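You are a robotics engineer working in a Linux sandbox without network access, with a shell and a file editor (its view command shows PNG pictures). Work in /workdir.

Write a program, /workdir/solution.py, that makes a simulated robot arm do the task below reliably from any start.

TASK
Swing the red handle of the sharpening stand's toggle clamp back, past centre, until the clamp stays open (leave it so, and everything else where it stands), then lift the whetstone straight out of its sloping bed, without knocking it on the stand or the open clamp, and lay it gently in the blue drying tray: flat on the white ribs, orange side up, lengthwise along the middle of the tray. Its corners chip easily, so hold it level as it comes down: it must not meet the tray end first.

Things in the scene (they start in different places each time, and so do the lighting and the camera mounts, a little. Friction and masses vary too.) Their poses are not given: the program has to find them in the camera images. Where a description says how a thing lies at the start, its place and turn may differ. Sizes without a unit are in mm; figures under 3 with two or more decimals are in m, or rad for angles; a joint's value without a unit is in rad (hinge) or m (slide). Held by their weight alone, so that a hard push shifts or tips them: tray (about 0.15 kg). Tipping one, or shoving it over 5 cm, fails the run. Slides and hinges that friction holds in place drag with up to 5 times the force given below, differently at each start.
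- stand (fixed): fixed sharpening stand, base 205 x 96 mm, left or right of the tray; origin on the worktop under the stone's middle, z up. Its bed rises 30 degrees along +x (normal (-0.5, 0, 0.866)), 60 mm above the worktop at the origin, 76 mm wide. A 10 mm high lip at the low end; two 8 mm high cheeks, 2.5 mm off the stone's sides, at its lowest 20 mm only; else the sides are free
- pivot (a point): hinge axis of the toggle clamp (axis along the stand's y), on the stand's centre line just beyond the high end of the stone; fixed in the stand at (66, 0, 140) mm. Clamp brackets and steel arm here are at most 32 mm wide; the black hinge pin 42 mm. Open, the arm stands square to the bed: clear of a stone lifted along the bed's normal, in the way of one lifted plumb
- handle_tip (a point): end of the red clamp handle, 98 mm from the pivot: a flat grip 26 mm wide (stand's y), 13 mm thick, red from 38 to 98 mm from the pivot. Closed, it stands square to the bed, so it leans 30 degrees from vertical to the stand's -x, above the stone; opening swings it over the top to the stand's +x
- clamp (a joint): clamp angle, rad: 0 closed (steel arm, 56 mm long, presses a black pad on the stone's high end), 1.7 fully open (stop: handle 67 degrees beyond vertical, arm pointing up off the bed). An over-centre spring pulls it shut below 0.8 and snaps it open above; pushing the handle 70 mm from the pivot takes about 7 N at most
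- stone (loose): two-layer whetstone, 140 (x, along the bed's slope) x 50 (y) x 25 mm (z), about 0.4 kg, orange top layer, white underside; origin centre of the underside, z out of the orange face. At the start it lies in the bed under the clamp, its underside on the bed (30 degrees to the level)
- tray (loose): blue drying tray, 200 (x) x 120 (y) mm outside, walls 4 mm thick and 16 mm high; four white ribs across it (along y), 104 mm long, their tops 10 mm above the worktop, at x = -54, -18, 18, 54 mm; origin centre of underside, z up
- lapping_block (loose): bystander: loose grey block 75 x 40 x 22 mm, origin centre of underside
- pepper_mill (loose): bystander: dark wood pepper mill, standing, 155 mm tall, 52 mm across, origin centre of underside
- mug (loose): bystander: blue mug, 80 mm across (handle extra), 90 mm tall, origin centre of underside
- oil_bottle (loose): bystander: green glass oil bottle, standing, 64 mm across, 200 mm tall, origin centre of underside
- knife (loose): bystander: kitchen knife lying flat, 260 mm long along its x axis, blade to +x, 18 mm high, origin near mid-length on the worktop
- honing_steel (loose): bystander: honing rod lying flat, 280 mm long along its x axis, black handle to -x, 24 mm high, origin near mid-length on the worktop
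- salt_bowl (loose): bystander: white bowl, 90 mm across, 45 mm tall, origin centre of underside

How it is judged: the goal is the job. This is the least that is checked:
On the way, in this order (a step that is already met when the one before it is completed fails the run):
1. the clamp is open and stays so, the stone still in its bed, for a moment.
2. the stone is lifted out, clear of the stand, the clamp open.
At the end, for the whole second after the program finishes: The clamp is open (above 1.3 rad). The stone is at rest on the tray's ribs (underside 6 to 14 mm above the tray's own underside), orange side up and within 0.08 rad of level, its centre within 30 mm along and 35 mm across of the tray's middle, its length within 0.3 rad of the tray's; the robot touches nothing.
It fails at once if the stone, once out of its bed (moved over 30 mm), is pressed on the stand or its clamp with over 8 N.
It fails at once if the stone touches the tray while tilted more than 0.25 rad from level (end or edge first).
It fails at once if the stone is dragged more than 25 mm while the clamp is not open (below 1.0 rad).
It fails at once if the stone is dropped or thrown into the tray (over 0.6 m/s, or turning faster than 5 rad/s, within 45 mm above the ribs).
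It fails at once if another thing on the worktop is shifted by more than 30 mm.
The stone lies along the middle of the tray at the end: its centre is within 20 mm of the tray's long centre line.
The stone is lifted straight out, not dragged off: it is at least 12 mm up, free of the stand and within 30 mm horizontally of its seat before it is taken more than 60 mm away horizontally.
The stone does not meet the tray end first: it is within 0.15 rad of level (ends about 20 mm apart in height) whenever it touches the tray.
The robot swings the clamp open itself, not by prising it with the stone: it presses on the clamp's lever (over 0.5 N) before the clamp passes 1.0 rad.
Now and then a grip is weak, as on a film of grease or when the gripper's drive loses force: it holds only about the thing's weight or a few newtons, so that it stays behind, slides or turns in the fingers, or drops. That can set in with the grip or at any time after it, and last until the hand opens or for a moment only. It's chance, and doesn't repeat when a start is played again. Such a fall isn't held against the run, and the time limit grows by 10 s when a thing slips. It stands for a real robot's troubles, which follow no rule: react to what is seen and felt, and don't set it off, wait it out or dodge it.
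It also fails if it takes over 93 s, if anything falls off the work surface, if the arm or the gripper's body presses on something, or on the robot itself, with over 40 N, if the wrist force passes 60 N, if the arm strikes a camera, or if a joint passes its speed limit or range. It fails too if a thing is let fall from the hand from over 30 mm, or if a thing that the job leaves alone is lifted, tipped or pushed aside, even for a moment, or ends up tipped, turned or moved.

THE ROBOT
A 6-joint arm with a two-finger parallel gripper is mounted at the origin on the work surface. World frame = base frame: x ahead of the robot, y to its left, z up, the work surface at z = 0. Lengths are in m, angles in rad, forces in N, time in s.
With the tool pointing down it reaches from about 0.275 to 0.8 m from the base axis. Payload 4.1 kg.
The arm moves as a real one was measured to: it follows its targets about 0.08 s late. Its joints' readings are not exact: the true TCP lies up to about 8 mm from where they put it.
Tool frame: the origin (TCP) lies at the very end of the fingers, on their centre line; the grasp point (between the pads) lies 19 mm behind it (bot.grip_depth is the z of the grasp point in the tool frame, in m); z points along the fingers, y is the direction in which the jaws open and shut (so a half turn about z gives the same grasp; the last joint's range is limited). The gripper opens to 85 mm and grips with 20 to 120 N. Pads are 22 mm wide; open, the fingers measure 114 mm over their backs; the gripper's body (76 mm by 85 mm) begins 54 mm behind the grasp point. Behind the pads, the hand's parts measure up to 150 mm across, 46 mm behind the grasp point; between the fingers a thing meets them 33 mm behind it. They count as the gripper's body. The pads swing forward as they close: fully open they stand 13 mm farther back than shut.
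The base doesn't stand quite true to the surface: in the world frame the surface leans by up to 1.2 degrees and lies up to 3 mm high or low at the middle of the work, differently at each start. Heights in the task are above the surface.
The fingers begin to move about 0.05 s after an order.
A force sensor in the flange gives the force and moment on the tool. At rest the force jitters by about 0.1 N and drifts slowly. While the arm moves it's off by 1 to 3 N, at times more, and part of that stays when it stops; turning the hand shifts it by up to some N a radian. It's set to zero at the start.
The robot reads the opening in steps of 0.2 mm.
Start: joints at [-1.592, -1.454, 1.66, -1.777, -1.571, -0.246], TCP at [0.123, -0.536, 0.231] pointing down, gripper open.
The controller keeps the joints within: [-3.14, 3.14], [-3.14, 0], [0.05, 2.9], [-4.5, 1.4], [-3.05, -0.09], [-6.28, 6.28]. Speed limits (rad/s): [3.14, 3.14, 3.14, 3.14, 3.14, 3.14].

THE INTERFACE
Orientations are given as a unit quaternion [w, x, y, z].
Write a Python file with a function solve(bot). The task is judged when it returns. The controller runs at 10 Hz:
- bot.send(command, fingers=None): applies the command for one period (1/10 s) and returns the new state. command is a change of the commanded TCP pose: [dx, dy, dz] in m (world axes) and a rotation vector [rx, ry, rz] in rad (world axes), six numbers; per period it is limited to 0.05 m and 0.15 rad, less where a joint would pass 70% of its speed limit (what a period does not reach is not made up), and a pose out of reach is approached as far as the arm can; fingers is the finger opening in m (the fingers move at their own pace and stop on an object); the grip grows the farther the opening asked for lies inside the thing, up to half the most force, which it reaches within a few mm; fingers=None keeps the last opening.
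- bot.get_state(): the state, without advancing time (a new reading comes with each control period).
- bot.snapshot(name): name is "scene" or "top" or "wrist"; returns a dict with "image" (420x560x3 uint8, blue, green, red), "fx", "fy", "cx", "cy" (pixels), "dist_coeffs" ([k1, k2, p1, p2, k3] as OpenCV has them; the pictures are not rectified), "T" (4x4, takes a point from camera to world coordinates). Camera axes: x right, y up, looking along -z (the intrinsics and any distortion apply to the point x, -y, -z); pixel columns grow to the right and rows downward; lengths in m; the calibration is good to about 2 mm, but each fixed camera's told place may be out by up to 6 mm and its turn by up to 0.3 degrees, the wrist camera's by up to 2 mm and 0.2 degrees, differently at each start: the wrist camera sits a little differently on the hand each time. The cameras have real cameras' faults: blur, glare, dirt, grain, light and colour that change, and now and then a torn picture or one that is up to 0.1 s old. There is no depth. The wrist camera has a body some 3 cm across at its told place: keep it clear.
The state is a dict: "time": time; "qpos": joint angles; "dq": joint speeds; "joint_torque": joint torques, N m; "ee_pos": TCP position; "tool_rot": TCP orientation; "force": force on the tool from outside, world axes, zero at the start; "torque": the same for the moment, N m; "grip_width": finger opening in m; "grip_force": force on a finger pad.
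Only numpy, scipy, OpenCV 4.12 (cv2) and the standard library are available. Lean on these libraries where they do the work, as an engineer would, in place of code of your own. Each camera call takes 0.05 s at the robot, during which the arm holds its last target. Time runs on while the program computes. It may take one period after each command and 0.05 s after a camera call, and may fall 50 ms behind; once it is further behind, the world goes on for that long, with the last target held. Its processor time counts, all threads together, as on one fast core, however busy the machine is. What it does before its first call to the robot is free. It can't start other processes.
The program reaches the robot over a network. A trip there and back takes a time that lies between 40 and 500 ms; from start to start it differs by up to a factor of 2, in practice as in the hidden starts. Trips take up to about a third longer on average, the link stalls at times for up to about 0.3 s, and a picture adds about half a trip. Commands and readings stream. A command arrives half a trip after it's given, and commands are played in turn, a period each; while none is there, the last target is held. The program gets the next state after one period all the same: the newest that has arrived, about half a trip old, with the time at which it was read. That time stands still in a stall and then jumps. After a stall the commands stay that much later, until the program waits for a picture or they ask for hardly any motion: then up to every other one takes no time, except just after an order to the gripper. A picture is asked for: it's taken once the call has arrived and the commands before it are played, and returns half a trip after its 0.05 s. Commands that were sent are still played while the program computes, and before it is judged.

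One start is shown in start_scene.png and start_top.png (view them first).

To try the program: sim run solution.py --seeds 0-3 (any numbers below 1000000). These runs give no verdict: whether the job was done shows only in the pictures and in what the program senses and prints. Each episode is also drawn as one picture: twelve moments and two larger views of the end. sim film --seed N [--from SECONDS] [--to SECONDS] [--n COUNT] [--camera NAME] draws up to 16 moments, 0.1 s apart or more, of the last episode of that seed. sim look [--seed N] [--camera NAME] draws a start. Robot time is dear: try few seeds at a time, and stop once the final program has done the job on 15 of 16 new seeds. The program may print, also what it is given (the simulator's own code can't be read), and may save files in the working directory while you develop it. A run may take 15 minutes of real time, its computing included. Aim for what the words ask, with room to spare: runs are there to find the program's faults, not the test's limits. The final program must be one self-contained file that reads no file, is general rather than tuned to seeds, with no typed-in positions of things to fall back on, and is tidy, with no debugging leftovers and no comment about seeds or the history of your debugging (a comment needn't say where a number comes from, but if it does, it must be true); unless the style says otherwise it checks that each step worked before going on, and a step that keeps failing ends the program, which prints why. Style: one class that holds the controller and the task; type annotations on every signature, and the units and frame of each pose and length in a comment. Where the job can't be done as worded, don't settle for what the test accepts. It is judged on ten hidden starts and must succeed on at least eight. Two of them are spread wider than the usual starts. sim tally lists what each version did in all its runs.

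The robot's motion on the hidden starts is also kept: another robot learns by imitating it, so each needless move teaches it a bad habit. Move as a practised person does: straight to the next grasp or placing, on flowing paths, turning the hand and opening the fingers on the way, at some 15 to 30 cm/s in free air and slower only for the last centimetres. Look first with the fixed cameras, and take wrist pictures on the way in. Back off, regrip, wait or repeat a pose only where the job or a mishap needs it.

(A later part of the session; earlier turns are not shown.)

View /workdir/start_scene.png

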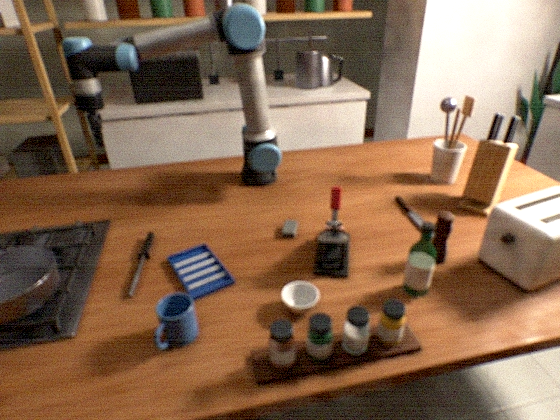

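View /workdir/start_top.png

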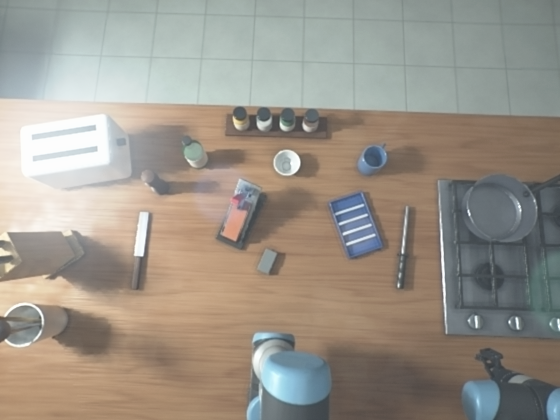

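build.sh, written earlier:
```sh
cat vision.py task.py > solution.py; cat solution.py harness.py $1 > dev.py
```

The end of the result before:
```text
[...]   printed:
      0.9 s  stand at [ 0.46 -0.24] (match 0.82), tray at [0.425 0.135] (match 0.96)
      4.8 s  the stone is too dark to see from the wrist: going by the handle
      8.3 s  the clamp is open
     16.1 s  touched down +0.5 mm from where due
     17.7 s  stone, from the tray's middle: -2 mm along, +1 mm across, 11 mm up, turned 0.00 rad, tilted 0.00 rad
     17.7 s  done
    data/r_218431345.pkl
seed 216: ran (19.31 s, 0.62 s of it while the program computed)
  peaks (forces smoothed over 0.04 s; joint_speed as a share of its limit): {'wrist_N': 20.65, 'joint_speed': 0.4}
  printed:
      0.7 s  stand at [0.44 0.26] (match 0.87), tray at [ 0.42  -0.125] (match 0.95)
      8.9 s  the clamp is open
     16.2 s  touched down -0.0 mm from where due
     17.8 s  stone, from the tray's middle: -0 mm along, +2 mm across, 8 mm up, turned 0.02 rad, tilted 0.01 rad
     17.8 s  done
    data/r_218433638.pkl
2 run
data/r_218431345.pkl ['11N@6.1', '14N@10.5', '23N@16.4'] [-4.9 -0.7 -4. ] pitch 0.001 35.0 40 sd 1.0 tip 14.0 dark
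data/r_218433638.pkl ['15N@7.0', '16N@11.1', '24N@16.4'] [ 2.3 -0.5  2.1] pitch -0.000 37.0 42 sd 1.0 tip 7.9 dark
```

```bash
cd /workdir && cat solution.py
```

```bash
cd /workdir && ls; cat build.sh; cat clr.py; wc -l vision.py task.py; sim tally | tail -40
```

```text
"""Open the sharpening stand's toggle clamp and lay the whetstone in the drying tray.

Lengths are in m, angles in rad, forces in N, times in s. A pose is a 4x4 matrix that takes
points from the named frame to the world (robot base) frame, unless its comment says otherwise.
The bed frame is that of the seated stone: x up the slope, z along the bed's normal.
"""
from typing import Any, Callable, Optional, Sequence

import cv2
import numpy as np
from numpy import linspace
from numpy.typing import ArrayLike
from scipy.linalg import block_diag
from scipy.ndimage import convolve1d, maximum_filter
from scipy.spatial.distance import cdist
from scipy.spatial.transform import Rotation

Array = np.ndarray
Shot = dict[str, Any]  # a camera's picture and calibration, as bot.snapshot returns them
Pattern = tuple[Array, Array]  # points (m, object frame) and the feature value due at each
Edges = tuple[Array, Array, Array, Array]  # see edge()
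Fit = tuple[Array, Array, Array]  # see fit_edges()
Waypoint = tuple[Array, float, Optional[float]]  # see WhetstoneTask.glide()


# ---------------------------------------------------------------- geometry

def pose(shift: ArrayLike = (0, 0, 0), turn: ArrayLike = (0, 0, 0)) -> Array:
    """The pose with this origin (m) and rotation vector (rad), both in the parent frame."""
    result = np.eye(4)
    result[:3, :3] = Rotation.from_rotvec(turn).as_matrix()
    result[:3, 3] = shift
    return result


def apply(frame: Array, points: ArrayLike) -> Array:
    """Points (m) given in `frame`, expressed in its parent frame."""
    return np.asarray(points) @ frame[:3, :3].T + frame[:3, 3]


def moved(frame: Array, change: ArrayLike) -> Array:
    """`frame` shifted (m) and turned about its own origin (rad), in world axes."""
    result = pose(frame[:3, 3] + np.asarray(change)[:3], np.asarray(change)[3:])
    result[:3, :3] = result[:3, :3] @ frame[:3, :3]
    return result


def difference(goal: Array, start: Array) -> Array:
    """The change (m, rad, world axes) for which moved(start, change) is `goal`."""
    turn = Rotation.from_matrix(goal[:3, :3] @ start[:3, :3].T).as_rotvec()
    return np.r_[goal[:3, 3] - start[:3, 3], turn]


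def heading(frame: Array) -> float:
    """Direction (rad, about the world's z) of the frame's x axis."""
    return float(np.arctan2(frame[1, 0], frame[0, 0]))


def grid(xs: ArrayLike, ys: ArrayLike, zs: ArrayLike) -> Array:
    """All combinations of the coordinates, one point in each row."""
    return np.stack(np.meshgrid(xs, ys, zs, indexing="ij"), -1).reshape(-1, 3)


def spread(frame: Array, shift: ArrayLike, turn: ArrayLike) -> Array:
    """Covariance (world axes) of a pose with these deviations (m, rad) in its own axes."""
    axes = np.kron(np.eye(2), frame[:3, :3])
    return axes @ np.diag(np.r_[np.ones(3) * shift, np.ones(3) * turn] ** 2) @ axes.T


# ---------------------------------------------------------------- the things

BED = pose((0, 0, 0.060), (0, -np.radians(30), 0))  # bed frame in the stand frame
PIVOT = apply(np.linalg.inv(BED), (0.066, 0, 0.140))  # m, bed frame
BED_END, BED_HALF_WIDTH = 0.123, 0.038  # m, bed frame
STONE_HALF_LENGTH, STONE_HALF_WIDTH, STONE_HEIGHT = 0.070, 0.025, 0.025  # m, stone frame
LAYER_HEIGHT = 0.018  # m, stone frame: where a flank seen at a slant stops looking orange
RIB_PLACES = (-0.054, -0.018, 0.018, 0.054)  # m, tray frame x
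RIB_HALF_WIDTH, RIB_HALF_LENGTH, RIB_HEIGHT = 0.004, 0.052, 0.010  # m, tray frame
TRAY_CORNER = (0.100, 0.060, 0.016)  # m, tray frame: outer corner of the rim
CLAMP_OPEN = 1.7  # rad

ORANGE, RED, WHITE, STEEL, BLUE = range(5)  # kinds of surface: the rows of palette()


def on_handle(angle: float, radius: ArrayLike, across: ArrayLike, ahead: float = 0.0) -> Array:
    """Points (m, bed frame) of the handle at clamp `angle`, `ahead` of its middle plane."""
    return apply(pose(PIVOT, (0, angle, 0)), grid([ahead], across, radius))


def pattern(*parts: tuple[Array, float]) -> Pattern:
    """Join groups of points, each with the feature value due there."""
    return (np.vstack([points for points, _ in parts]),
            np.concatenate([np.full(len(points), value) for points, value in parts]))


STAND_FROM_ABOVE = pattern(  # redness, stand frame
    (apply(BED, grid(linspace(-0.062, 0.025, 8), linspace(-0.018, 0.018, 4), [STONE_HEIGHT])), 1.0),
    (apply(BED, on_handle(0, linspace(0.065, 0.095, 4), [-0.007, 0, 0.007])), 1.5),
    (apply(BED, grid(linspace(-0.07, 0.0, 7), [-0.035, 0.035], [0.004])), -1.0),
    (apply(BED, grid([0.098, 0.113], linspace(-0.03, 0.03, 6), [0])), -1.0),
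    (grid([-0.083], linspace(-0.04, 0.04, 6), [0.008]), -1.0),
    (grid(linspace(-0.08, 0.0, 5), [-0.068, 0.068], [0]), 0.4),
    (apply(BED, grid([0.14], linspace(-0.03, 0.03, 4), [0])), 0.4),
    (grid([-0.105], linspace(-0.04, 0.04, 4), [0]), 0.4))
STAND_FROM_AFAR = pattern(  # redness, stand frame
    (apply(BED, on_handle(0, linspace(0.046, 0.09, 6), [-0.006, 0, 0.006])), 1.5),
    (apply(BED, on_handle(0, linspace(0.046, 0.09, 6), [-0.026, 0.026])), 0.0),
    (apply(BED, on_handle(0, [0.115], [-0.01, 0, 0.01])), 0.0),
    (apply(BED, on_handle(0, [0, 0.01, 0.02], [0])), -1.0),
    (grid([0.07, 0.1], [-0.025, 0, 0.025], [0.008]), -1.0))
TRAY_FROM_ABOVE = pattern(  # warmth, tray frame
    (grid(RIB_PLACES, linspace(-0.042, 0.042, 5), [RIB_HEIGHT]), 0.0),
    (grid([-0.088, *linspace(-0.072, 0.072, 5), 0.088], linspace(-0.05, 0.05, 5), [0.005]), -1.0),
    (grid(linspace(-0.09, 0.09, 7), [-0.072, 0.072], [0]), 0.7),
    (grid([-0.112, 0.112], linspace(-0.05, 0.05, 4), [0]), 0.7))
RIBS_FROM_NEAR = pattern(  # brightness, tray frame
    (grid(RIB_PLACES, [-0.049, -0.045, -0.04, -0.03, 0.03, 0.04, 0.045, 0.049], [RIB_HEIGHT]), 1.0),
    (grid(RIB_PLACES, [-0.059, -0.055, 0.055, 0.059], [RIB_HEIGHT]), 0.0),
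    (grid(np.add.outer(RIB_PLACES, [-0.008, 0.009]).ravel(), [-0.04, 0.04], [RIB_HEIGHT]), 0.0))
STONE_FROM_ABOVE = pattern(  # redness, stone frame
    (grid(linspace(-0.062, 0.062, 10), [-0.018, 0, 0.018], [STONE_HEIGHT]), 1.0),
    (grid(linspace(-0.062, 0.062, 10), [-0.035, 0.035], [STONE_HEIGHT]), 0.0),
    (grid([-0.082, 0.082], linspace(-0.02, 0.02, 5), [STONE_HEIGHT]), 0.0))


def edge(start: ArrayLike, end: ArrayLike, inward: ArrayLike, kind: int) -> Edges:
    """Points (m, object frame) on a straight edge, each with the edge's direction, the
    direction toward the surface it bounds, and the kind of that surface."""
    along = np.subtract(end, start)
    count = max(4, round(np.linalg.norm(along) / 0.004))
    points = start + np.outer((np.arange(count) + 0.5) / count, along)
    return (points, np.tile(along / np.linalg.norm(along), (count, 1)),
            np.tile(inward, (count, 1)), np.full(count, kind))


def join(*edges: Edges) -> Edges:
    """Several edges as one set."""
    return tuple(np.concatenate(column) for column in zip(*edges))


def stone_sides(eye: Array) -> Edges:
    """The long sides of the orange layer's outline, seen from `eye` (m, stone frame)."""
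    parts = []
    for side in (-1, 1):
        y = side * STONE_HALF_WIDTH
        z = LAYER_HEIGHT if side * eye[1] > STONE_HALF_WIDTH else STONE_HEIGHT
        parts.append(edge((-STONE_HALF_LENGTH, y, z), (STONE_HALF_LENGTH, y, z),
                          (0, -side, 0), ORANGE))
    return join(*parts)


def stone_end(eye: Array, side: int) -> Edges:
    """The end at +x or -x (`side`) of that outline, seen from `eye` (m, stone frame)."""
    x = side * STONE_HALF_LENGTH
    z = LAYER_HEIGHT if side * eye[0] > STONE_HALF_LENGTH else STONE_HEIGHT
    return edge((x, -STONE_HALF_WIDTH, z), (x, STONE_HALF_WIDTH, z), (-side, 0, 0), ORANGE)


def stone_edges(eye: Array) -> Edges:
    """The whole outline of the orange layer, seen from `eye` (m, stone frame)."""
    return join(stone_sides(eye), stone_end(eye, -1), stone_end(eye, 1))


def bed_edges() -> Edges:
    """The sides and the high end of the bed's steel plate (bed frame)."""
    end, width = BED_END, BED_HALF_WIDTH
    return join(edge((end, -width, 0), (end, width, 0), (-1, 0, 0), STEEL),
                *(edge((-0.04, side * width, 0), (end, side * width, 0), (0, -side, 0), STEEL)
                  for side in (-1, 1)))


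def shut_handle_edges(eye: Array) -> Edges:
    """Outline of the red grip when the clamp is shut, seen end on from `eye` (m, bed frame)."""
    parts = []
    for side in (-1, 1):
        radius = 0.042 if side * (eye[0] - PIVOT[0]) > 0.0065 else 0.095
        face = on_handle(0, [radius], [-0.01, 0.01], side * 0.006)
        flank = [on_handle(0, [0.094], [side * 0.012], ahead)[0] for ahead in (-0.004, 0.004)]
        parts += [edge(*face, (-side, 0, 0), RED), edge(*flank, (0, -side, 0), RED)]
    return join(*parts)


def open_handle_edges() -> Edges:
    """The sides and the inner end of the red grip when the clamp is open (bed frame)."""
    return join(edge(*on_handle(CLAMP_OPEN, [0.038], [-0.009, 0.009]), (1, 0, 0), RED),
                *(edge(*on_handle(CLAMP_OPEN, [0.042, 0.094], [side * 0.0125]),
                       (0, -side, 0), RED) for side in (-1, 1)))


def tray_edges(eye: Array) -> Edges:
    """Outlines of the ribs and the rim seen from `eye` (m, tray frame)."""
    parts = []
    for side in (-1, 1):
        for place in RIB_PLACES:
            x, y = place + side * RIB_HALF_WIDTH, side * RIB_HALF_LENGTH
            if side * (eye[0] - x) < 0.01:  # a rib's flank, where it shows, blurs its edge
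                parts.append(edge((x, -0.048, RIB_HEIGHT), (x, 0.048, RIB_HEIGHT),
                                  (-side, 0, 0), WHITE))
            if side * (eye[1] - y) < 0.01:
                parts.append(edge((place - 0.002, y, RIB_HEIGHT), (place + 0.002, y, RIB_HEIGHT),
                                  (0, -side, 0), WHITE))
        x, y, z = TRAY_CORNER
        if side * eye[1] < y + 0.01:
            parts.append(edge((-x, side * y, z), (x, side * y, z), (0, -side, 0), BLUE))
        if side * eye[0] < x + 0.01:
            parts.append(edge((side * x, -y, z), (side * x, y, z), (-side, 0, 0), BLUE))
    return join(*parts)


# ---------------------------------------------------------------- seeing

def project(shot: Shot, points: Array) -> Array:
    """Pixels (column, row) of points (m, world frame) in an array of any shape."""
    x, y, z = np.moveaxis(apply(np.linalg.inv(shot["T"]), points), -1, 0)
    x, y = x / -z, y / z
    k1, k2, p1, p2, k3 = shot["dist_coeffs"]
    r2 = np.minimum(x * x + y * y, 1.5)  # the lens model only holds within the picture
    radial = 1 + r2 * (k1 + r2 * (k2 + r2 * k3))
    column = x * radial + 2 * p1 * x * y + p2 * (r2 + 2 * x * x)
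    row = y * radial + 2 * p2 * x * y + p1 * (r2 + 2 * y * y)
    return np.stack([shot["fx"] * column + shot["cx"], shot["fy"] * row + shot["cy"]], -1)


def sample(image: Array, pixels: Array) -> Array:
    """Values of the image at a two-dimensional array of pixels."""
    return cv2.remap(image, pixels.astype(np.float32), None, cv2.INTER_LINEAR,
                     borderMode=cv2.BORDER_REPLICATE)


def eye_in(shot: Shot, frame: Array) -> Array:
    """The camera's place (m) in `frame`."""
    return apply(np.linalg.inv(frame), shot["T"][:3, 3])


def tint(shot: Shot, against: int) -> Array:
    """Log ratio of red to another channel: redness against green (1), warmth against blue (0)."""
    image = cv2.GaussianBlur(shot["image"].astype(np.float32), (0, 0), 0.8)
    image += 3 + 0.2 * image.mean()
    return np.log(image[..., 2] / image[..., against])


def is_dark(shot: Shot) -> bool:
    """Whether the picture is so underexposed that much of it is clipped to black."""
    return bool(shot["image"].mean() < 25)


def palette(shot: Shot) -> Array:
    """For each kind of surface, weights of blue, green and red that set it off from the wood."""
    pixels = shot["image"][::8, ::8].reshape(-1, 3).astype(float)
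    lit = pixels[pixels[:, 2] >= np.median(pixels[:, 2])]
    blue, green = np.median(lit[:, :2] / np.maximum(lit[:, 2:], 1), axis=0)
    return np.array([(0, -1, 1), (0.6, -1.6, 1), (0, 0.6, 0.2),
                     (0.8, 0.6, -0.8 * blue - 0.6 * green), (1, -0.8, 0.8 * green - blue)])


def match_map(shot: Shot, feature: Array, model: Pattern, xs: Array, ys: Array,
              yaws: Array) -> Array:
    """Correlation [yaw, x, y] of a pattern standing on the worktop with a feature image.

    xs and ys (m, world frame) are evenly spaced, both by the same step.
    """
    points, due = model
    due = (due - due.mean()) / np.linalg.norm(due - due.mean())
    step = xs[1] - xs[0]
    rim = int(np.linalg.norm(points[:, :2], axis=1).max() / step) + 2
    wide = [axis[0] + step * np.arange(-rim, len(axis) + rim) for axis in (xs, ys)]
    heights, level = np.unique(np.round(points[:, 2], 2), return_inverse=True)
    layers = [sample(feature, project(shot, grid(*wide, [z]).reshape(len(wide[0]), -1, 3)))
              for z in heights]
    scores = []
    for yaw in yaws:
        cells = np.rint(apply(pose(turn=(0, 0, yaw)), points)[:, :2] / step).astype(int) + rim
        seen = np.stack([layers[k][i:i + len(xs), j:j + len(ys)]
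                         for k, (i, j) in zip(level, cells)])
        power = np.einsum("nij,nij->ij", seen, seen) - seen.sum(0) ** 2 / len(due)
        scores.append(np.tensordot(due.astype(np.float32), seen, 1)
                      / np.sqrt(power + len(due) * 0.03 ** 2))
    return np.array(scores)


def best_match(scores: Array, xs: Array, ys: Array, yaws: Array) -> tuple[Array, float]:
    """The pose on the worktop (world frame) at the peak of a match_map, and its score."""
    k, i, j = np.unravel_index(scores.argmax(), scores.shape)
    return pose((xs[i], ys[j], 0), (0, 0, yaws[k])), float(scores[k, i, j])


def unhidden(shot: Shot, points: Array) -> Array:
    """Which points (m, world frame) lie in the picture and not behind the fingers."""
    pixels = project(shot, points)
    inside = np.all((pixels > 4) & (pixels < np.array(shot["image"].shape[1::-1]) - 5), axis=1)
    if "tool" not in shot:
        return inside
    eye = eye_in(shot, shot["tool"])
    rays = apply(np.linalg.inv(shot["tool"]), points) - eye
    # Where (m, tool frame) each line of sight passes the fingers' near and far sides.
    for x in (0.011, -0.011):
        share = (x - eye[0]) / np.minimum(rays[:, 0], -1e-6)
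        _, y, z = (eye + share[:, None] * rays).T
        between = (abs(y) < shot["opening"] / 2 - 0.002) & (z > -0.075)
        inside &= (share > 1) | (z > -0.003) | between
    return inside


def edge_profiles(image: Array, shot: Shot, model: Edges, frame: Array,
                  reach: int) -> tuple[Array, Array, Array, Array]:
    """Colour steps within `reach` pixels across the model's edges when it lies at `frame`.

    Returns the step at each offset, the same as a share of the brightness there, how each
    point's offset changes with the pose (pixels per m and rad), and which points are in view.
    """
    points, along, inward, kinds = model
< truncated lines 312-643 >
... 0.003)
        hold = pose((0, 0, clearance - TIP_SETBACK)) @ HAND_DOWN  # the TCP in the stone frame
        self.in_hand = np.linalg.inv(hold)
        path = [(self.stone @ pose((0, 0, height)) @ hold, speed, WIDE)
                for height, speed in ((0.05, NEAR), (0.018, NEAR), (0, CLOSE))]
        self.lost_at = self.stone[:3, 3]
        self.require_room(path[-1][0])
        free = self.state["force"].copy()  # N
        if not self.glide(path, lambda: bool(np.linalg.norm(self.state["force"] - free) > 12)):
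            self.say("the fingers met something on the way down")
            self.glide([(path[0][0], NEAR, None)])
            return False
        return self.squeeze()

    def squeeze(self) -> bool:
        """Close the fingers; whether the stone is between them."""
        felt, self.was_held = 0, False
        for opening in [0.058, 0.051, 0.047] + 18 * [GRIPPING]:  # slowly where the pads meet it
            self.step(self.target, opening)
            if self.empty_handed():
                self.say("the fingers closed on nothing")
                return False
            felt += self.state["grip_force"] > 0.5
            if self.state["grip_force"] > FIRM or felt > 5:
                break
        self.was_held = True
        return True

    def over_tray(self, gap: float, aside: float = 0.0) -> Array:
        """TCP pose (world frame) with the stone level, `gap` over the ribs, at y = aside (m)."""
        return self.tray @ pose((0, aside, RIB_HEIGHT + gap)) @ np.linalg.inv(self.in_hand)

    def way_to_tray(self) -> list[Waypoint]:
        """The held stone's path: straight out, then clear of the stand to beside the tray."""
        def lifted(shift: ArrayLike) -> Array:  # shift in m, frame of the stone where it lay
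            return self.stone @ pose(shift) @ np.linalg.inv(self.in_hand)

        # It ends on the near side of the tray, far enough out for the stone to hide no rib.
        across = apply(np.linalg.inv(self.tray), [self.stone[:3, 3], self.bed[:3, 3]])[:, 1]
        aside = 0.13 * np.sign(across[0] if abs(across[0]) > TRAY_CORNER[1] else across[1]) - 0.009
        view = self.over_tray(0.10, aside)
        path = [(lifted((0.001, 0, 0.015)), CLOSE, None), (lifted((0, 0, 0.055)), NEAR, None)]
        if self.seated(self.stone):  # leave sideways, shy of the clamp, and only then turn level
            side = np.sign(apply(np.linalg.inv(self.bed), view[:3, 3])[1])
            leave = lifted((-0.01, side * 0.09, 0.07))
        else:
            leave = lifted((0, 0, 0.09))
        clamp = apply(self.bed, grid(linspace(0.08, 0.19, 6), [0], [0.03]))
        if cdist(linspace(leave[:2, 3], view[:2, 3], 20), clamp[:, :2]).min() < 0.12:  # go over it
            leave[2, 3] = view[2, 3] = OVER_CLAMP
        return path + [(leave, FREE, None), (view, FREE, None)]

    def carry(self) -> bool:
        """Lift the stone and bring it level beside the tray; whether it came along."""
        if self.tray[:3, 0] @ self.stone[:3, 0] < 0:
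            self.tray = self.tray @ pose(turn=(0, 0, np.pi))
        start, path = self.target, self.way_to_tray()

        def weak_at_the_start() -> bool:
            return bool(self.state["grip_force"] < FIRM
                        and np.linalg.norm(difference(self.target, start)[:3]) < 0.012)

        for _ in range(TRIES):
            if not weak_at_the_start() and self.glide(
                    path, lambda: self.empty_handed() or weak_at_the_start()):
                return self.sight_tray()
            if self.empty_handed():
                return False
            self.say(f"the grip is weak ({self.state['grip_force']:.0f} N): gripping again")
            self.glide([(start, CLOSE, RELEASED)])
            if not self.squeeze():
                return False
        raise RuntimeError("the grip stays weak")

    def sight_tray(self) -> bool:
        """Measure the tray and the held stone in one picture; whether the stone is still held."""
        for _ in range(2):
            shot = self.look("wrist")
            if self.empty_handed() or self.refit_tray(shot):
                break
        else:
            self.say("the tray does not show from the wrist: going by the top camera")
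        return self.level_stone(shot)

    def level_stone(self, shot: Shot) -> bool:
        """See how the stone lies in the hand and level it if need be; whether it is still held."""
        for _ in range(TRIES):
            if self.empty_handed():
                return False
            turned = self.refit_held_stone(shot)
            if turned < 0.06:
                return True
            self.say(f"the stone has turned {turned:.2f} rad in the fingers: levelling it")
            level = self.over_tray(0)
            level[:3, 3] = self.target[:3, 3]
            self.glide([(level, NEAR, None)], self.empty_handed)
            shot = self.look("wrist")
        raise RuntimeError("the stone will not stay level in the fingers")

    def refit_held_stone(self, shot: Shot) -> float:
        """Update the stone's pose in the hand from a wrist picture; returns its turn (rad)."""
        def fit(start: Array, shift: ArrayLike, pitch: float) -> Fit:  # deviations in m and rad
            model = stone_edges(eye_in(shot, start))
            model = tuple(column[model[0][:, 0] > 0.012] for column in model)  # ahead of the pads
            return fit_edges(shot, model, start, spread(start, shift, (0.005, pitch, 0.005)))

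        guess = shot["tool"] @ self.in_hand
        stone, doubt, found = fit(guess, (0.003, 0.002, 0.0025), 0.015)
        if np.nansum(found) < 0.85 * len(found):  # it may have slid or turned
            fits = [fit(guess @ pose((0, 0, -0.005), (0, turn, 0)), (0.01, 0.002, 0.006), 0.1)
                    for turn in linspace(-0.6, 0.6, 7)]
            slipped = fits[np.argmax([np.nansum(met) for _, _, met in fits])]
            if convincing(slipped[2], 0.7) and np.nansum(slipped[2]) > np.nansum(found) + 5:
                stone, doubt, found = slipped
        if not convincing(found, 0.4):
            self.say("the held stone does not show well: going by feel")
            self.held_doubt = 0.005
            return 0.0
        self.in_hand, self.held_doubt = np.linalg.inv(shot["tool"]) @ stone, deviation(doubt, stone)
        return float(np.linalg.norm(difference(stone, guess)[3:]))

    def gap_doubt(self) -> float:
        """Standard deviation (m) of the held stone's height over the ribs."""
        return float(np.hypot(self.tray_doubt, self.held_doubt))

    def height_over_ribs(self) -> float:
        """How far (m) the commanded TCP is above where the stone is due to meet the ribs."""
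        return float(self.target[2, 3] - self.over_tray(0)[2, 3])

    def lower(self, hanging: float) -> bool:
        """Bring the stone to just over the ribs; whether it is still held.

        `hanging` is the upward force (N) read while the stone hangs free.
        """
        def met() -> bool:
            return bool(self.state["force"][2] > hanging + 6)

        def slipped() -> bool:
            return bool(abs(self.state["grip_force"] - grip) > 4)

        for _ in range(TRIES):
            grip, now = self.state["grip_force"], self.height_over_ribs()
            gap = 2 * self.gap_doubt() - 0.0015
            centred = max(now - 0.045, min(now, 0.055))
            stages = ((centred, FREE), (gap + 0.035, NEAR), (gap + 0.005, CLOSE), (gap, CLOSE / 3))
            path = [(self.over_tray(min(height, now)), speed, None) for height, speed in stages]
            if self.glide(path, lambda: met() or slipped()) or met():
                break
            if self.height_over_ribs() > centred:  # if it is to fall, then onto the ribs
                self.glide(path[:1], self.empty_handed)
            if self.empty_handed():
                break
            self.say("the grip has changed: looking at the stone again")
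            if not self.level_stone(self.look("wrist")):
                break
        return not self.empty_handed()

    def lay(self) -> bool:
        """Lower the stone until the ribs are felt, and let go; whether it got there."""
        hanging = self.state["force"][2]
        if not self.lower(hanging):
            return False
        # The arm is stiff and its readings come late, so the target never leads them by much.
        while self.state["force"][2] < hanging + 3.5 and not self.empty_handed():
            if self.height_over_ribs() < -0.008 - 3 * self.gap_doubt():
                raise RuntimeError("the stone does not meet the ribs")
            lead = self.state["ee_pos"][2] - self.target[2, 3]
            drop = np.clip(CREEP_LEAD - lead, 0, CREEP_STEP)
            self.step(moved(self.target, (0, 0, -drop, 0, 0, 0)))
        if self.empty_handed():
            return False
        self.step(self.tool(), RELEASED)
        self.say(f"touched down {1000 * self.height_over_ribs():+.1f} mm from where due")
        self.step(self.target)
        self.glide([(moved(self.target, (0, 0, height, 0, 0, 0)), speed, None)
                    for height, speed in ((0.02, CLOSE), (0.09, FREE))])
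        return True

    def in_place(self) -> bool:
        """Whether the stone as last seen lies flat along the middle of the tray."""
        relative = np.linalg.inv(self.tray) @ self.stone
        x, y, z = relative[:3, 3]
        skew = np.arcsin(abs(np.sin(heading(relative))))
        self.say(f"stone, from the tray's middle: {1000 * x:+.0f} mm along, "
                 f"{1000 * y:+.0f} mm across, {1000 * z:.0f} mm up, turned {skew:.2f} rad, "
                 f"tilted {np.arccos(min(relative[2, 2], 1)):.2f} rad")
        return bool(abs(x) < 0.02 and abs(y) < 0.012 and abs(z - RIB_HEIGHT) < 0.006
                    and skew < 0.15 and relative[2, 2] > np.cos(0.06))

    def refit_tray(self, shot: Shot) -> bool:
        """Improve the tray's pose from a wrist picture; whether the tray shows in it."""
        tray, doubt, found = fit_tray(shot, self.tray, np.hypot(self.tray_doubt, 0.003))
        shows = bool(np.nansum(found) >= (22 if is_dark(shot) else 70))
        if shows:
            self.tray, self.tray_doubt = tray, deviation(doubt, tray)
        return shows

    def see_laid(self) -> bool:
        """Whether the picture from over the tray shows the stone in place."""
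        for _ in range(2):
            shot = self.look("wrist")
            self.refit_tray(shot)
            due = self.tray @ pose((0, 0, RIB_HEIGHT))
            doubt = spread(due, (0.005, 0.005, 0.002), (0.015, 0.015, 0.04))
            if self.refit_stone(shot, due, doubt):
                return self.in_place()
            # Too dark for the stone itself, which still hides the middle of the white ribs.
            ribs = apply(due, grid(RIB_PLACES, [-0.04, -0.012, 0.012, 0.04], [0])).reshape(4, 4, 3)
            green = sample(shot["image"][..., 1], project(shot, ribs)).mean(0)
            if is_dark(shot) and green[1:3].max() < 0.3 * green[[0, 3]].max():
                self.say("the stone covers the middle of the ribs")
                return True
        return False

    # ------------------------------------------------------------ after a slip

    def spot_stone(self, shot: Shot) -> bool:
        """Search a picture for the stone lying orange side up near where it was lost."""
        xs, ys = (centre + np.arange(-0.22, 0.22, 0.005) for centre in self.lost_at[:2])
        scores = match_map(shot, tint(shot, 1), STONE_FROM_ABOVE, xs, ys, ANY_YAW)
        for _ in range(5):
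            guess, _ = best_match(scores, xs, ys, ANY_YAW)
            guess[2, 3] = self.tray[2, 3] + 0.005
            for tilt in (0.02, 0.15):
                if self.refit_stone(shot, guess, spread(guess, 0.008, (tilt, tilt, 0.06))):
                    return True
            scores[:, np.hypot(xs[:, None] - guess[0, 3], ys - guess[1, 3]) < 0.03] = -1
        return False

    def find_stone(self) -> None:
        """Open the hand, find where the stone has got to, and look at it from above."""
        self.say("the stone is not where it should be: looking for it")
        from_seat = np.linalg.norm(self.lost_at - self.bed[:3, 3])
        if from_seat < 0.09:
            self.glide([(self.stone_view(), NEAR, WIDE)])
            shot = self.look("wrist")
            for shift, turn in ((0.003, 0.02), (0.012, 0.12)):
                if self.refit_stone(shot, self.bed, spread(self.bed, shift, turn)):
                    return
            if is_dark(shot) and self.was_held and from_seat < 0.03:  # it stayed behind
                self.stone, self.stone_doubt = self.bed, self.bed_doubt
                return
            self.lost_at = apply(self.bed, (-0.15, 0, 0))  # it has slid off over the lip
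        # The wrist camera's clearest view lies a little ahead of the fingers.
        bearing = np.arctan2(self.lost_at[1], self.lost_at[0])
        radius = max(np.hypot(*self.lost_at[:2]) - 0.04, 0.3)
        lookout = pose((radius * np.cos(bearing), radius * np.sin(bearing), OVER_CLAMP),
                       (0, 0, heading(self.target))) @ HAND_DOWN
        rise = moved(self.target, (0, 0, max(0.2 - self.target[2, 3], 0), 0, 0, 0))
        self.glide([(rise, FREE, WIDE), (lookout, FREE, WIDE)])
        shot = self.look("wrist")
        self.refit_tray(shot)
        if not self.spot_stone(shot):
            self.glide(self.arc_to(pose(turn=(0, 0, -0.9 * np.sign(bearing))) @ lookout, WIDE))
            if not self.spot_stone(self.look("top")):
                raise RuntimeError("the stone is nowhere to be seen orange side up")
            self.stone = self.corrected(self.stone)
            self.glide(self.arc_to(lookout, WIDE))
        if self.stone[:2, 0] @ self.stone[:2, 3] < 0:
            self.stone = self.stone @ pose(turn=(0, 0, np.pi))
        view = self.stone @ pose((0, 0, 0.1)) @ HAND_DOWN
        self.require_room(view)
        self.glide([(view, FREE, WIDE)])
        shot = self.look("wrist")
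        self.refit_tray(shot)
        self.refit_stone(shot, self.stone, self.stone_doubt + spread(self.stone, 0.004, 0.03))

    # ------------------------------------------------------------ the whole

    def run(self) -> None:
        """Do the job, taking the stone up again if it slips."""
        self.survey()
        self.approach()
        self.open_clamp()
        self.tray = self.corrected(self.tray)
        for _ in range(TRIES + 1):
            if self.grasp() and self.carry() and self.lay() and self.see_laid():
                return
            self.find_stone()
            if not self.seated(self.stone) and self.in_place():
                return
        raise RuntimeError("the stone keeps slipping")


def solve(bot: Any) -> None:
    """Run the job on `bot` and print how it ended."""
    task = WhetstoneTask(bot)
    try:
        task.run()
        task.say("done")
    except RuntimeError as reason:
        task.say(f"stopped: {reason}")
```

```text
build.sh
clr.py
data
dbg.py
dev.py
gf.py
harness.py
kin.py
looks
m.png
modes.py
out.txt
pics
probe.py
scene.png
show.py
sm.py
solution.py
start_scene.png
start_top.png
t1.py
t10.py
t11.py
t12.py
t13.py
t2.py
t3.py
t4.py
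t5.py
t6.py
t7.py
t8.py
t9.py
task.py
tr.py
vis.py
vision.py
wrist.png
x.py
x_slip.py
x_soft.py
x_touch.py
z.png
cat vision.py task.py > solution.py; cat solution.py harness.py $1 > dev.py
from solution import *
import kin
class Fake:
    def __init__(s,T): s.T=T;s.tr=[]
    def get_state(s): return dict(time=0,ee_pos=s.T[:3,3].copy(),tool_rot=Rotation.from_matrix(s.T[:3,:3]).as_quat(scalar_first=True),force=np.zeros(3),grip_width=.049,grip_force=60)
    def send(s,c,f=None):
        assert np.linalg.norm(c[:3])<.05 and np.linalg.norm(c[3:])<.15
        s.T=moved(s.T,c);s.tr.append(s.T);return s.get_state()
def bd(P,lo,hi): return np.linalg.norm(np.maximum(np.maximum(np.array(lo)-P,P-np.array(hi)),0),axis=-1).min()
stone=grid(span(-.07,.07,15),span(-.025,.025,5),[0,.025])
hand=np.vstack([grid([-.011,.011],[-.04,.04],span(-.04,0,4)),grid([-.02,.02],span(-.075,.075,9),[-.05,-.065,-.09]),grid([-.038,0,.038],[-.042,0,.042],[-.073,-.1]),grid([.064,.094],[-.024,.006],[-.128])])
boxes=[((.084,-.021,0),(.125,.021,.096)),((.1,-.013,.012),(.196,.013,.045))];bed=((-.082,-.038,-.01),(.123,.038,0))
rg=np.random.default_rng(1);R=[];HI=[]
for k in range(400):
    sg=rg.choice([-1,1]);x,y,a=rg.uniform(.38,.67),sg*rg.uniform(.07,.36),rg.uniform(-.6,.6)
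    ty=-sg*rg.uniform(.05,.34)
    if abs(y-ty)<.29: continue
    b=Fake(kin.T0);t=WhetstoneTask(b);t.bed=t.stone=pose((x,y,0),(0,0,a))@BED;t.tray=pose((rg.uniform(.38,.66),ty,0),(0,0,rg.uniform(-.6,.6)))
    t.look=lambda c:{'T':np.eye(4)};t.refit_bed=lambda a,b:1;t.approach()
    Bi=np.linalg.inv(t.bed);d0=min(bd(apply(Bi@T,hand*(1,1,1)),(.09,-.013,.03),(.104,.013,.135)) for T in b.tr)
    t.see_clamp_open=lambda:True;t.say=lambda x:0;t.open_clamp();t.stone_doubt=np.eye(6)*1e-6;t.grasp();n=len(b.tr)
    t.sight_tray=lambda:True;t.carry();HI.append(t.target[2,3]>.2);t.glide([(t.over_tray(.05 if t.target[2,3]<.195 else .205),FREE,None),(t.over_tray(0),NEAR,None)]);tr=b.tr[n:]
    lag=[tr[0]]
    for T in tr: lag.append(moved(lag[-1],.6*difference(T,lag[-1])))
    d1=min(bd(apply(Bi@T@t.in_hand,stone),*q) for T in tr+lag for q in boxes);d2=min(bd(apply(Bi@T@t.in_hand,stone),*bed) for T in tr[6:]+lag[8:]);d3=min(bd(apply(Bi@T,hand),*q) for T in tr for q in boxes)
    low=min(apply(T@t.in_hand,stone)[:,2].min() for T in tr[6:-12])
    q=kin.q0;Q=[q]
    if k%10==0:
        for T in b.tr: q,c=kin.ik(T,q);Q.append(q)
    Q=np.array(Q+[q]);R.append((d0,d1,d2,d3,low,np.abs(np.diff(Q,axis=0)).max()*10,Q[:,2].max(),x,y,a,ty))
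R=np.array(R);np.set_printoptions(precision=3,suppress=True,linewidth=150)
for i,n in enumerate(('hand-closed handle','stone-clamp','stone-bed','hand-clamp','lowest')): print(n,R[R[:,i].argmin()],np.median(R[:,i]))
print(R[R[:,5].argmax()],R[R[:,6].argmax()])
print(np.mean(HI))
  399 vision.py
  535 task.py
  934 total
versions 1-2: 4 runs
version 3, probe.py: 5 runs, on seeds 5,8,13,21-22; peak wrist force 4 N, highest fall 0 mm, largest shift of a thing to be left alone 0 mm
version 4, dev.py: 2 runs, on seeds 2,21; peak wrist force 62 N, highest fall 0 mm, largest shift of a thing to be left alone 0 mm
version 5, dev.py: 2 runs, on seeds 3-4; peak wrist force 44 N, highest fall 0 mm, largest shift of a thing to be left alone 0 mm
version 6, dev.py: 4 runs, on seeds 0-1,21,39; peak wrist force 24 N, highest fall 0 mm, largest shift of a thing to be left alone 0 mm
version 7, dev.py: 8 runs, on seeds 5,11-12,20-22,28,30; peak wrist force 48 N, highest fall 0 mm, largest shift of a thing to be left alone 0 mm
version 8, dev.py: 8 runs, on seeds 11,35,100-105; peak wrist force 25 N, highest fall 0 mm, largest shift of a thing to be left alone 0 mm
version 9, dev.py: 7 runs, on seeds 11,22,35,100-101,103-104; peak wrist force 61 N, highest fall 71 mm, largest shift of a thing to be left alone 18 mm
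version 10, dev.py: 7 runs, on seeds 11,22,35,100-101,103-104; peak wrist force 89 N, highest fall 48 mm, largest shift of a thing to be left alone 0 mm
version 11, dev.py: 4 runs, on seeds 1,5,11,100; peak wrist force 19 N, highest fall 78 mm, largest shift of a thing to be left alone 74 mm
version 12, dev.py: 6 runs, on seeds 204,214,216,230-231,243; peak wrist force 28 N, highest fall 1 mm, largest shift of a thing to be left alone 0 mm
version 13, dev.py: 4 runs, on seeds 208,230,239,249; peak wrist force 48 N, highest fall 0 mm, largest shift of a thing to be left alone 0 mm
version 14, dev.py: 2 runs, on seeds 216,230; peak wrist force 21 N, highest fall 0 mm, largest shift of a thing to be left alone 0 mm
The program as it stands hasn't run.
```

```bash
cd /workdir && sed -n 305,399p vision.py
```

```bash
cd /workdir && sed -n 1,250p task.py
```

```text
                  reach: int) -> tuple[Array, Array, Array, Array]:
    """Colour steps within `reach` pixels across the model's edges when it lies at `frame`.

    Returns the step at each offset, the same as a share of the brightness there, how each
    point's offset changes with the pose (pixels per m and rad), and which points are in view.
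    """
    points, along, inward, kinds = model
    world = apply(frame, points)
    pixels = project(shot, world)
    tangent = project(shot, apply(frame, points + 1e-3 * along)) - pixels
    tangent /= np.linalg.norm(tangent, axis=1, keepdims=True)
    normal = tangent[:, ::-1] * (1, -1)
    toward = project(shot, apply(frame, points + 1e-3 * inward)) - pixels
    normal *= np.sign(np.sum(normal * toward, 1, keepdims=True))
    slopes = np.stack([np.sum((project(shot, apply(moved(frame, 1e-4 * unit), points)) - pixels)
                              * normal, 1) / 1e-4 for unit in np.eye(6)], 1)
    lines = pixels[:, None] + np.arange(-reach, reach + 1)[:, None] * normal[:, None]
    colours = np.mean([sample(image, lines + k * tangent[:, None]) for k in (-1.5, 0, 1.5)], 0)
    likeness = np.einsum("ntc,nc->nt", colours, palette(shot)[kinds])
    steps = np.gradient(np.maximum(likeness, 0), axis=1)
    contrast = steps / (maximum_filter(colours.max(2), (1, 7)) + 3)
    return steps, contrast, slopes, unhidden(shot, world)


def fit_edges(shot: Shot, model: Edges, guess: Array, prior: Array) -> Fit:
    """Fit a model's edges to a picture, given a guess of its pose and that guess's covariance.

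    Returns the pose (world frame), its covariance, and for each edge point whether it was
    found (1), missed (0) or out of view (nan).
    """
    image = cv2.GaussianBlur(shot["image"].astype(np.float32), (0, 0), 0.8)
    rows, reach = np.arange(len(model[0])), 70
    root, stiffness = np.linalg.cholesky(prior), np.linalg.inv(prior)
    random = np.random.default_rng(0)

    # Search: draw poses ever closer around the best ones so far, scored by the edges they meet.
    frame = guess
    for widest in (1.4, 0.5):
        _, contrast, slopes, shown = edge_profiles(image, shot, model, frame, reach)
        merit = np.tanh(np.maximum(contrast, 0) / 0.06) ** 2 * shown[:, None]
        offset, best = difference(frame, guess), np.zeros((1, 6))
        for scale, slack in ((widest, 7), (widest / 3, 5), (widest / 8, 3), (widest / 20, 1)):
            trials = (best[np.arange(2400) % len(best)]
                      + scale * random.standard_normal((2400, 6)) @ root.T)
            trials[:len(best)] = best
            cells = np.clip(np.rint(trials @ slopes.T).astype(int) + reach, 0, 2 * reach)
            score = maximum_filter(merit, (1, slack))[rows, cells].sum(1)
            score -= 0.7 * np.sum((trials + offset) @ stiffness * (trials + offset), 1)
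            best = trials[np.argsort(-score)[:40]]
        frame = moved(frame, best[0])

    # Polish: robust least squares on the distances to the nearest colour steps. A seventh
    # unknown is how far (pixels) exposure eats into every outline, which would pass for depth.
    usual, doubt = (0.8, 0.4) if is_dark(shot) else (0.0, 0.25)
    stiffness, shrink = block_diag(stiffness, doubt ** -2), usual
    for _ in range(5):
        steps, contrast, slopes, shown = edge_profiles(image, shot, model, frame, 4)
        slopes = np.c_[slopes, np.ones(len(rows))]
        peak = steps[:, 2:-2].argmax(1) + 2
        before, top, after = (steps[rows, peak + k] for k in (-1, 0, 1))
        miss = (peak - 4 - shrink
                + 0.5 * (before - after) / np.minimum(before - 2 * top + after, -1e-6))
        found = shown & (contrast[rows, peak] > 0.025) & (top >= np.maximum(before, after))
        weight = found / (1 + (miss / 0.7) ** 2) / 1.2 ** 2
        covariance = np.linalg.inv(stiffness + slopes.T * weight @ slopes)
        change = covariance @ (slopes.T @ (weight * miss)
                               - stiffness @ np.r_[difference(frame, guess), shrink - usual])
        frame, shrink = moved(frame, change[:6]), shrink + change[6]
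    return frame, covariance[:6, :6], np.where(shown, found & (abs(miss) < 1.2), np.nan)


def fit_tray(shot: Shot, guess: Array, height_doubt: float) -> Fit:
    """Fit the tray to a wrist picture, within 2 cm of `guess` (world frame); see fit_edges().

    Edges alone say little about a shift along the ribs, so the ribs' pattern is matched first.
    """
    green = cv2.GaussianBlur(shot["image"][..., 1].astype(np.float32), (0, 0), 0.8)
    around, yaws = np.arange(-0.02, 0.021, 0.002), linspace(-0.12, 0.12, 9)
    in_tray = dict(shot, T=np.linalg.inv(guess) @ shot["T"])
    brightness = np.log(green + 3 + green.mean())
    scores = match_map(in_tray, brightness, RIBS_FROM_NEAR, around, around, yaws)
    start = guess @ best_match(scores, around, around, yaws)[0]
    return fit_edges(shot, tray_edges(eye_in(shot, start)), start,
                     spread(start, (0.003, 0.003, height_doubt), (0.012, 0.012, 0.025)))


def convincing(found: Array, share: float = 0.55) -> bool:
    """Whether a fit met this share of the edge points that were in view."""
    return bool(np.nansum(found) >= max(16, share * np.isfinite(found).sum()))


def deviation(covariance: Array, frame: Array) -> float:
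    """Standard deviation (m) of a place along the z axis of `frame`."""
    return float(np.sqrt(frame[:3, 2] @ covariance[:3, :3] @ frame[:3, 2]))
```

```text

# ---------------------------------------------------------------- the job

PERIOD = 0.1  # s
FREE, NEAR, CLOSE = 0.28, 0.17, 0.07  # m/s: in free air, near things, the last centimetres
TURN_RATE = 0.8  # rad/s
CREEP_STEP, CREEP_LEAD = 0.0004, 0.0011  # m: per period, and ahead of the last reading
PUSHING, WIDE, GRIPPING, RELEASED = 0.008, 0.078, 0.040, 0.066  # m: finger openings
TIP_SETBACK = 0.0035  # m: fingertips behind the TCP at the stone's width
HAND_DOWN = pose(turn=(np.pi, 0, 0))  # the tool frame in a frame whose z it points against
WORK_X, WORK_Y = np.arange(0.2, 0.85, 0.005), np.arange(-0.5, 0.5, 0.005)  # m, world frame
ANY_YAW = np.radians(np.arange(-90, 90, 6))  # rad: headings of a thing whose ends are alike
OVER_CLAMP = 0.245  # m, world frame: TCP height at which the stone clears the open clamp
FIRM = 45.0  # N on a pad: a sound grip gives about 60
OPEN_HAND = np.vstack([  # m, tool frame: the fingers' backs, and the linkage behind them
    grid([-0.011, 0.011], [-0.054, -0.04, 0.04, 0.054], linspace(-0.15, -0.01, 15)),
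    grid([-0.02, 0.02], linspace(-0.075, 0.075, 11), linspace(-0.15, -0.06, 10))])
STAND_BOXES = np.array([  # m, bed frame: opposite corners of the bed and of the open clamp
    [(-0.082, -0.038, -0.015), (BED_END, 0.038, -0.003)],
    [(0.084, -0.021, 0), (0.125, 0.021, 0.096)], [(0.1, -0.013, 0.01), (0.196, 0.013, 0.045)]])
TRIES = 3


class WhetstoneTask:
    """The arm's controller and the steps of the job.

    A step that keeps failing raises a RuntimeError that says why.
    """

    def __init__(self, bot: Any) -> None:
        self.bot = bot
        self.state = bot.get_state()
        self.target = self.tool()  # commanded TCP pose, world frame
        self.bed = self.tray = self.stone = np.eye(4)  # poses, world frame, set when seen
        self.bed_doubt = self.stone_doubt = np.eye(6)  # covariances (m, rad, world axes)
        self.tray_doubt = 0.005  # m: standard deviation of the tray's height
        self.bed_from_top = np.zeros(3)  # m, world frame: where the top camera puts the bed
        self.in_hand = np.eye(4)  # pose of the held stone, tool frame
        self.held_doubt = 0.0  # m: standard deviation of that pose along the stone's z
        self.was_held = False  # whether the fingers met the stone when they last closed
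        self.lost_at = np.zeros(3)  # m, world frame: the TCP when the stone was last felt

    # ------------------------------------------------------------ controller

    def say(self, text: str) -> None:
        """Report progress."""
        print(f"{self.state['time']:5.1f} s  {text}")

    def tool(self) -> Array:
        """The TCP's pose (world frame) as last read."""
        turn = Rotation.from_quat(self.state["tool_rot"], scalar_first=True).as_rotvec()
        return pose(self.state["ee_pos"], turn)

    def step(self, goal: Array, fingers: Optional[float] = None) -> None:
        """Command the TCP pose `goal` (world frame) and an opening (m) for one period."""
        self.state = self.bot.send(difference(goal, self.target), fingers)
        self.target = goal

    def glide(self, path: Sequence[Waypoint], stop: Optional[Callable[[], bool]] = None) -> bool:
        """Move past waypoints without halting; False if `stop` cut the move short.

        Each waypoint is a TCP pose (world frame), with the speed (m/s) and the finger opening
        (m, or None to keep it) for the way there.
        """
        start = self.target
        knots = np.array([np.zeros(6)] + [difference(goal, start) for goal, _, _ in path])
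        legs = np.diff(knots, axis=0)
        spans = np.maximum(np.linalg.norm(legs[:, :3], axis=1) / [speed for _, speed, _ in path],
                           np.linalg.norm(legs[:, 3:], axis=1) / TURN_RATE)
        times = np.r_[0, np.cumsum(spans + 1e-6)]
        ticks = PERIOD * np.arange(-2, np.ceil(times[-1] / PERIOD) + 3)
        track = np.stack([np.interp(ticks, times, column) for column in knots.T], 1)
        track = convolve1d(track, np.array([1, 3, 4, 3, 1]) / 12, axis=0, mode="nearest")
        for tick, change in zip(ticks[1:], track[1:]):
            leg = int(np.clip(np.searchsorted(times, tick) - 1, 0, len(path) - 1))
            self.step(moved(start, change), path[leg][2])
            if stop is not None and stop():
                return False
        return True

    def arc_to(self, goal: Array, fingers: float) -> list[Waypoint]:
        """A free-air path around the base to the TCP pose `goal` (world frame)."""
        change = difference(goal, self.target)
        ends = np.array([complex(*self.target[:2, 3]), complex(*goal[:2, 3])])
        path = []
        for share in linspace(0, 1, 9)[1:]:
            via = moved(self.target, share * change)
            radius, bearing = (np.interp(share, (0, 1), v) for v in (abs(ends), np.angle(ends)))
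            via[:2, 3] = radius * np.cos(bearing), radius * np.sin(bearing)
            via[2, 3] += 0.02 * abs(ends[1] - ends[0]) * np.sin(np.pi * share)
            path.append((via, FREE, fingers))
        return path

    def empty_handed(self) -> bool:
        """Whether the fingers have closed past the stone's width; keeps lost_at up to date."""
        if self.state["grip_width"] < 2 * STONE_HALF_WIDTH - 0.005:
            return True
        self.lost_at = self.state["ee_pos"].copy()
        return False

    def look(self, camera: str) -> Shot:
        """Take a picture; a wrist picture also carries the TCP's pose and the finger opening."""
        shot = dict(self.bot.snapshot(camera))
        self.state = self.bot.get_state()
        if camera == "wrist":
            shot.update(tool=self.tool(), opening=self.state["grip_width"])
        if np.linalg.norm(self.state["ee_pos"] - self.target[:3, 3]) > 0.004:
            self.target = self.tool()  # the controller cut a command short
        return shot

    # ------------------------------------------------------------ finding the stand and tray

    def survey(self) -> None:
        """Find the stand and the tray with the fixed cameras."""
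        yaws = np.radians(np.arange(-72, 73, 6))
        for _ in range(TRIES):
            top, scene = self.look("top"), self.look("scene")
            above = match_map(top, tint(top, 1), STAND_FROM_ABOVE, WORK_X, WORK_Y, yaws)
            afar = match_map(scene, tint(scene, 1), STAND_FROM_AFAR, WORK_X, WORK_Y, yaws)
            both = (2 * above + maximum_filter(afar, (1, 9, 7))) / 3
            stand, stand_score = best_match(both, WORK_X, WORK_Y, yaws)
            trays = match_map(top, tint(top, 0), TRAY_FROM_ABOVE, WORK_X, WORK_Y, ANY_YAW)
            self.tray, tray_score = best_match(trays, WORK_X, WORK_Y, ANY_YAW)
            if min(stand_score, tray_score) > 0.58:
                break
        else:
            raise RuntimeError("the fixed cameras do not show both the stand and the tray")
        bed, nearly = stand @ BED, spread(stand, (0.005, 0.005, 0.001), (0.002, 0.002, 0.05))
        self.bed = fit_edges(top, join(bed_edges(), stone_edges(eye_in(top, bed))), bed, nearly)[0]
        self.bed_from_top = self.bed[:3, 3].copy()
        self.bed_doubt = spread(stand, (0.009, 0.009, 0.006), (0.012, 0.012, 0.035))
        self.say(f"stand at {stand[:2, 3].round(3)} (match {stand_score:.2f}), "
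                 f"tray at {self.tray[:2, 3].round(3)} (match {tray_score:.2f})")

    def corrected(self, from_top: Array) -> Array:
        """A pose (world frame) from the top camera, less the error it showed at the stand."""
        return moved(from_top, np.r_[(self.bed[:3, 3] - self.bed_from_top)[:2], 0, 0, 0, 0])

    def over_bed(self, along: float, above: float) -> Array:
        """TCP pose (world frame) square to the bed, at x = along, z = above (m, bed frame)."""
        return self.bed @ pose((along, 0, above)) @ HAND_DOWN

    def refit_bed(self, shot: Shot, model: Edges, enough: int = 20) -> bool:
        """Improve the bed's pose from a wrist picture; whether enough of `model` shows in it.

        A dark picture must show `enough` edge points, any other a good part of them all.
        """
        bed, doubt, found = fit_edges(shot, model, self.bed, self.bed_doubt)
        dark = is_dark(shot)
        if np.nansum(found) < (enough if dark else 0.4 * len(found)):
            return False
        self.bed, self.bed_doubt = bed, doubt + spread(bed, 0.003 if dark else 0.0015, 0.005)
        return True

    def approach(self) -> None:
        """Bring the shut fingers up to the handle, and measure the stand from the wrist."""
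        view = self.bed @ pose(turn=(0, 0.14, 0)) @ pose((-0.005, 0, 0.17)) @ HAND_DOWN
        over_handle = moved(view, (0, 0, 0.045, 0, 0, 0))
        self.glide(self.arc_to(over_handle, PUSHING) + [(view, NEAR, None)])
        for _ in range(TRIES):
            shot = self.look("wrist")
            eye = eye_in(shot, self.bed)  # the clamp hides the stone's high end
            if self.refit_bed(shot, join(bed_edges(), stone_sides(eye), stone_end(eye, -1))):
                return
            if is_dark(shot) and self.refit_bed(shot, join(bed_edges(), shut_handle_edges(eye)), 7):
                self.say("the stone is too dark to see from the wrist: going by the handle")
                return
        raise RuntimeError("the wrist camera does not show the stand")

    # ------------------------------------------------------------ the clamp

    def pushing(self, angle: float) -> Array:
        """TCP pose (world frame) at which the fingertips meet the handle at clamp `angle`."""
        along, _, above = on_handle(angle, [0.078], [0], -0.0065)[0]
        return self.over_bed(along - 0.011, above)

    def stone_view(self) -> Array:
        """TCP pose (world frame) from which both the open handle and the seated stone show."""
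        return self.over_bed(0.05, 0.115)

    def open_clamp(self) -> None:
        """Push the handle past centre, come back over the stone, and see that it stays open."""
        def jammed() -> bool:
            felt.append(float(np.linalg.norm(self.state["force"] - free)))
            return felt[-1] > 38

        for last in (1.2, 1.45, 1.55):  # rad: how far to follow the handle
            free, felt = self.state["force"].copy(), []  # N
            push = [(self.pushing(-0.2), NEAR, PUSHING), (self.pushing(0.05), CLOSE, None)]
            push += [(self.pushing(angle), 0.11, None) for angle in linspace(0.3, last, 4)]
            back = [(self.over_bed(0.14, 0.108), NEAR, None),
                    (self.over_bed(0.095, 0.118), NEAR, WIDE), (self.stone_view(), NEAR, WIDE)]
            if not self.glide(push + back, jammed):
                self.glide([(self.tool() @ pose((-0.01, 0, -0.04)), NEAR, None)])
                raise RuntimeError("the handle does not give way")
            if self.see_clamp_open(gave_way=max(felt) > 6):
                self.say("the clamp is open")
                return
            self.say("the clamp is not seen to be open")
        raise RuntimeError("the clamp is not seen to stay open")

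    def see_clamp_open(self, gave_way: bool) -> bool:
        """Whether the handle lies at its open stop; also measures the stone in its bed.

        If the picture is too dark to show the handle, it counts that it was felt to give way.
        """
        for _ in range(2):
            shot = self.look("wrist")
            eye = eye_in(shot, self.bed)
            self.refit_bed(shot, join(bed_edges(), stone_sides(eye)), 28)
            handle = fit_edges(shot, open_handle_edges(), self.bed, spread(self.bed, 0.002, 0.004))
            if np.nansum(handle[2]) >= 12 or (gave_way and is_dark(shot)):
                self.stone = self.bed @ pose((-0.0015, 0, 0))  # set free, it slides to the lip
                self.stone_doubt = self.bed_doubt + spread(self.bed, (0.002, 0.001, 0), 0.005)
                self.refit_stone(shot, self.stone, self.stone_doubt)
                return True
        return False

    # ------------------------------------------------------------ the stone

    def refit_stone(self, shot: Shot, guess: Array, doubt: Array) -> bool:
        """Take the stone's pose from a picture if it shows near `guess` (world frame)."""
        model = stone_edges(eye_in(shot, guess))
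        stone, doubt, found = fit_edges(shot, model, guess, doubt)
        ends = found[model[1][:, 1] != 0]  # wood between two things shows sides, but no ends
        shows = convincing(found, 0.55 if is_dark(shot) else 0.7) and bool(np.nansum(ends) >= 7)
        if shows:
            self.stone, self.stone_doubt = stone, doubt
        return shows

    def seated(self, stone: Array) -> bool:
        """Whether a stone at this pose (world frame) is in its bed."""
        return bool(np.linalg.norm(stone[:3, 3] - self.bed[:3, 3]) < 0.03)

    def require_room(self, tool: Array) -> None:
        """Give up if the open hand would hit the stand on coming down to `tool` (world frame)."""
        hand = apply(np.linalg.inv(self.bed) @ tool, OPEN_HAND)
        if any(np.all((low < hand) & (hand < high), axis=1).any() for low, high in STAND_BOXES):
            raise RuntimeError("the stone lies too close to the stand for the hand to fit")

    def grasp(self) -> bool:
        """Take the stone by its sides, at its middle; whether it is between the fingers."""
        clearance = 0.007 if self.seated(self.stone) else 0.010  # m, under the fingertips
        clearance += min(deviation(self.stone_doubt, self.stone), 0.003)
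        hold = pose((0, 0, clearance - TIP_SETBACK)) @ HAND_DOWN  # the TCP in the stone frame
        self.in_hand = np.linalg.inv(hold)
        path = [(self.stone @ pose((0, 0, height)) @ hold, speed, WIDE)
                for height, speed in ((0.05, NEAR), (0.018, NEAR), (0, CLOSE))]
        self.lost_at = self.stone[:3, 3]
        self.require_room(path[-1][0])
```

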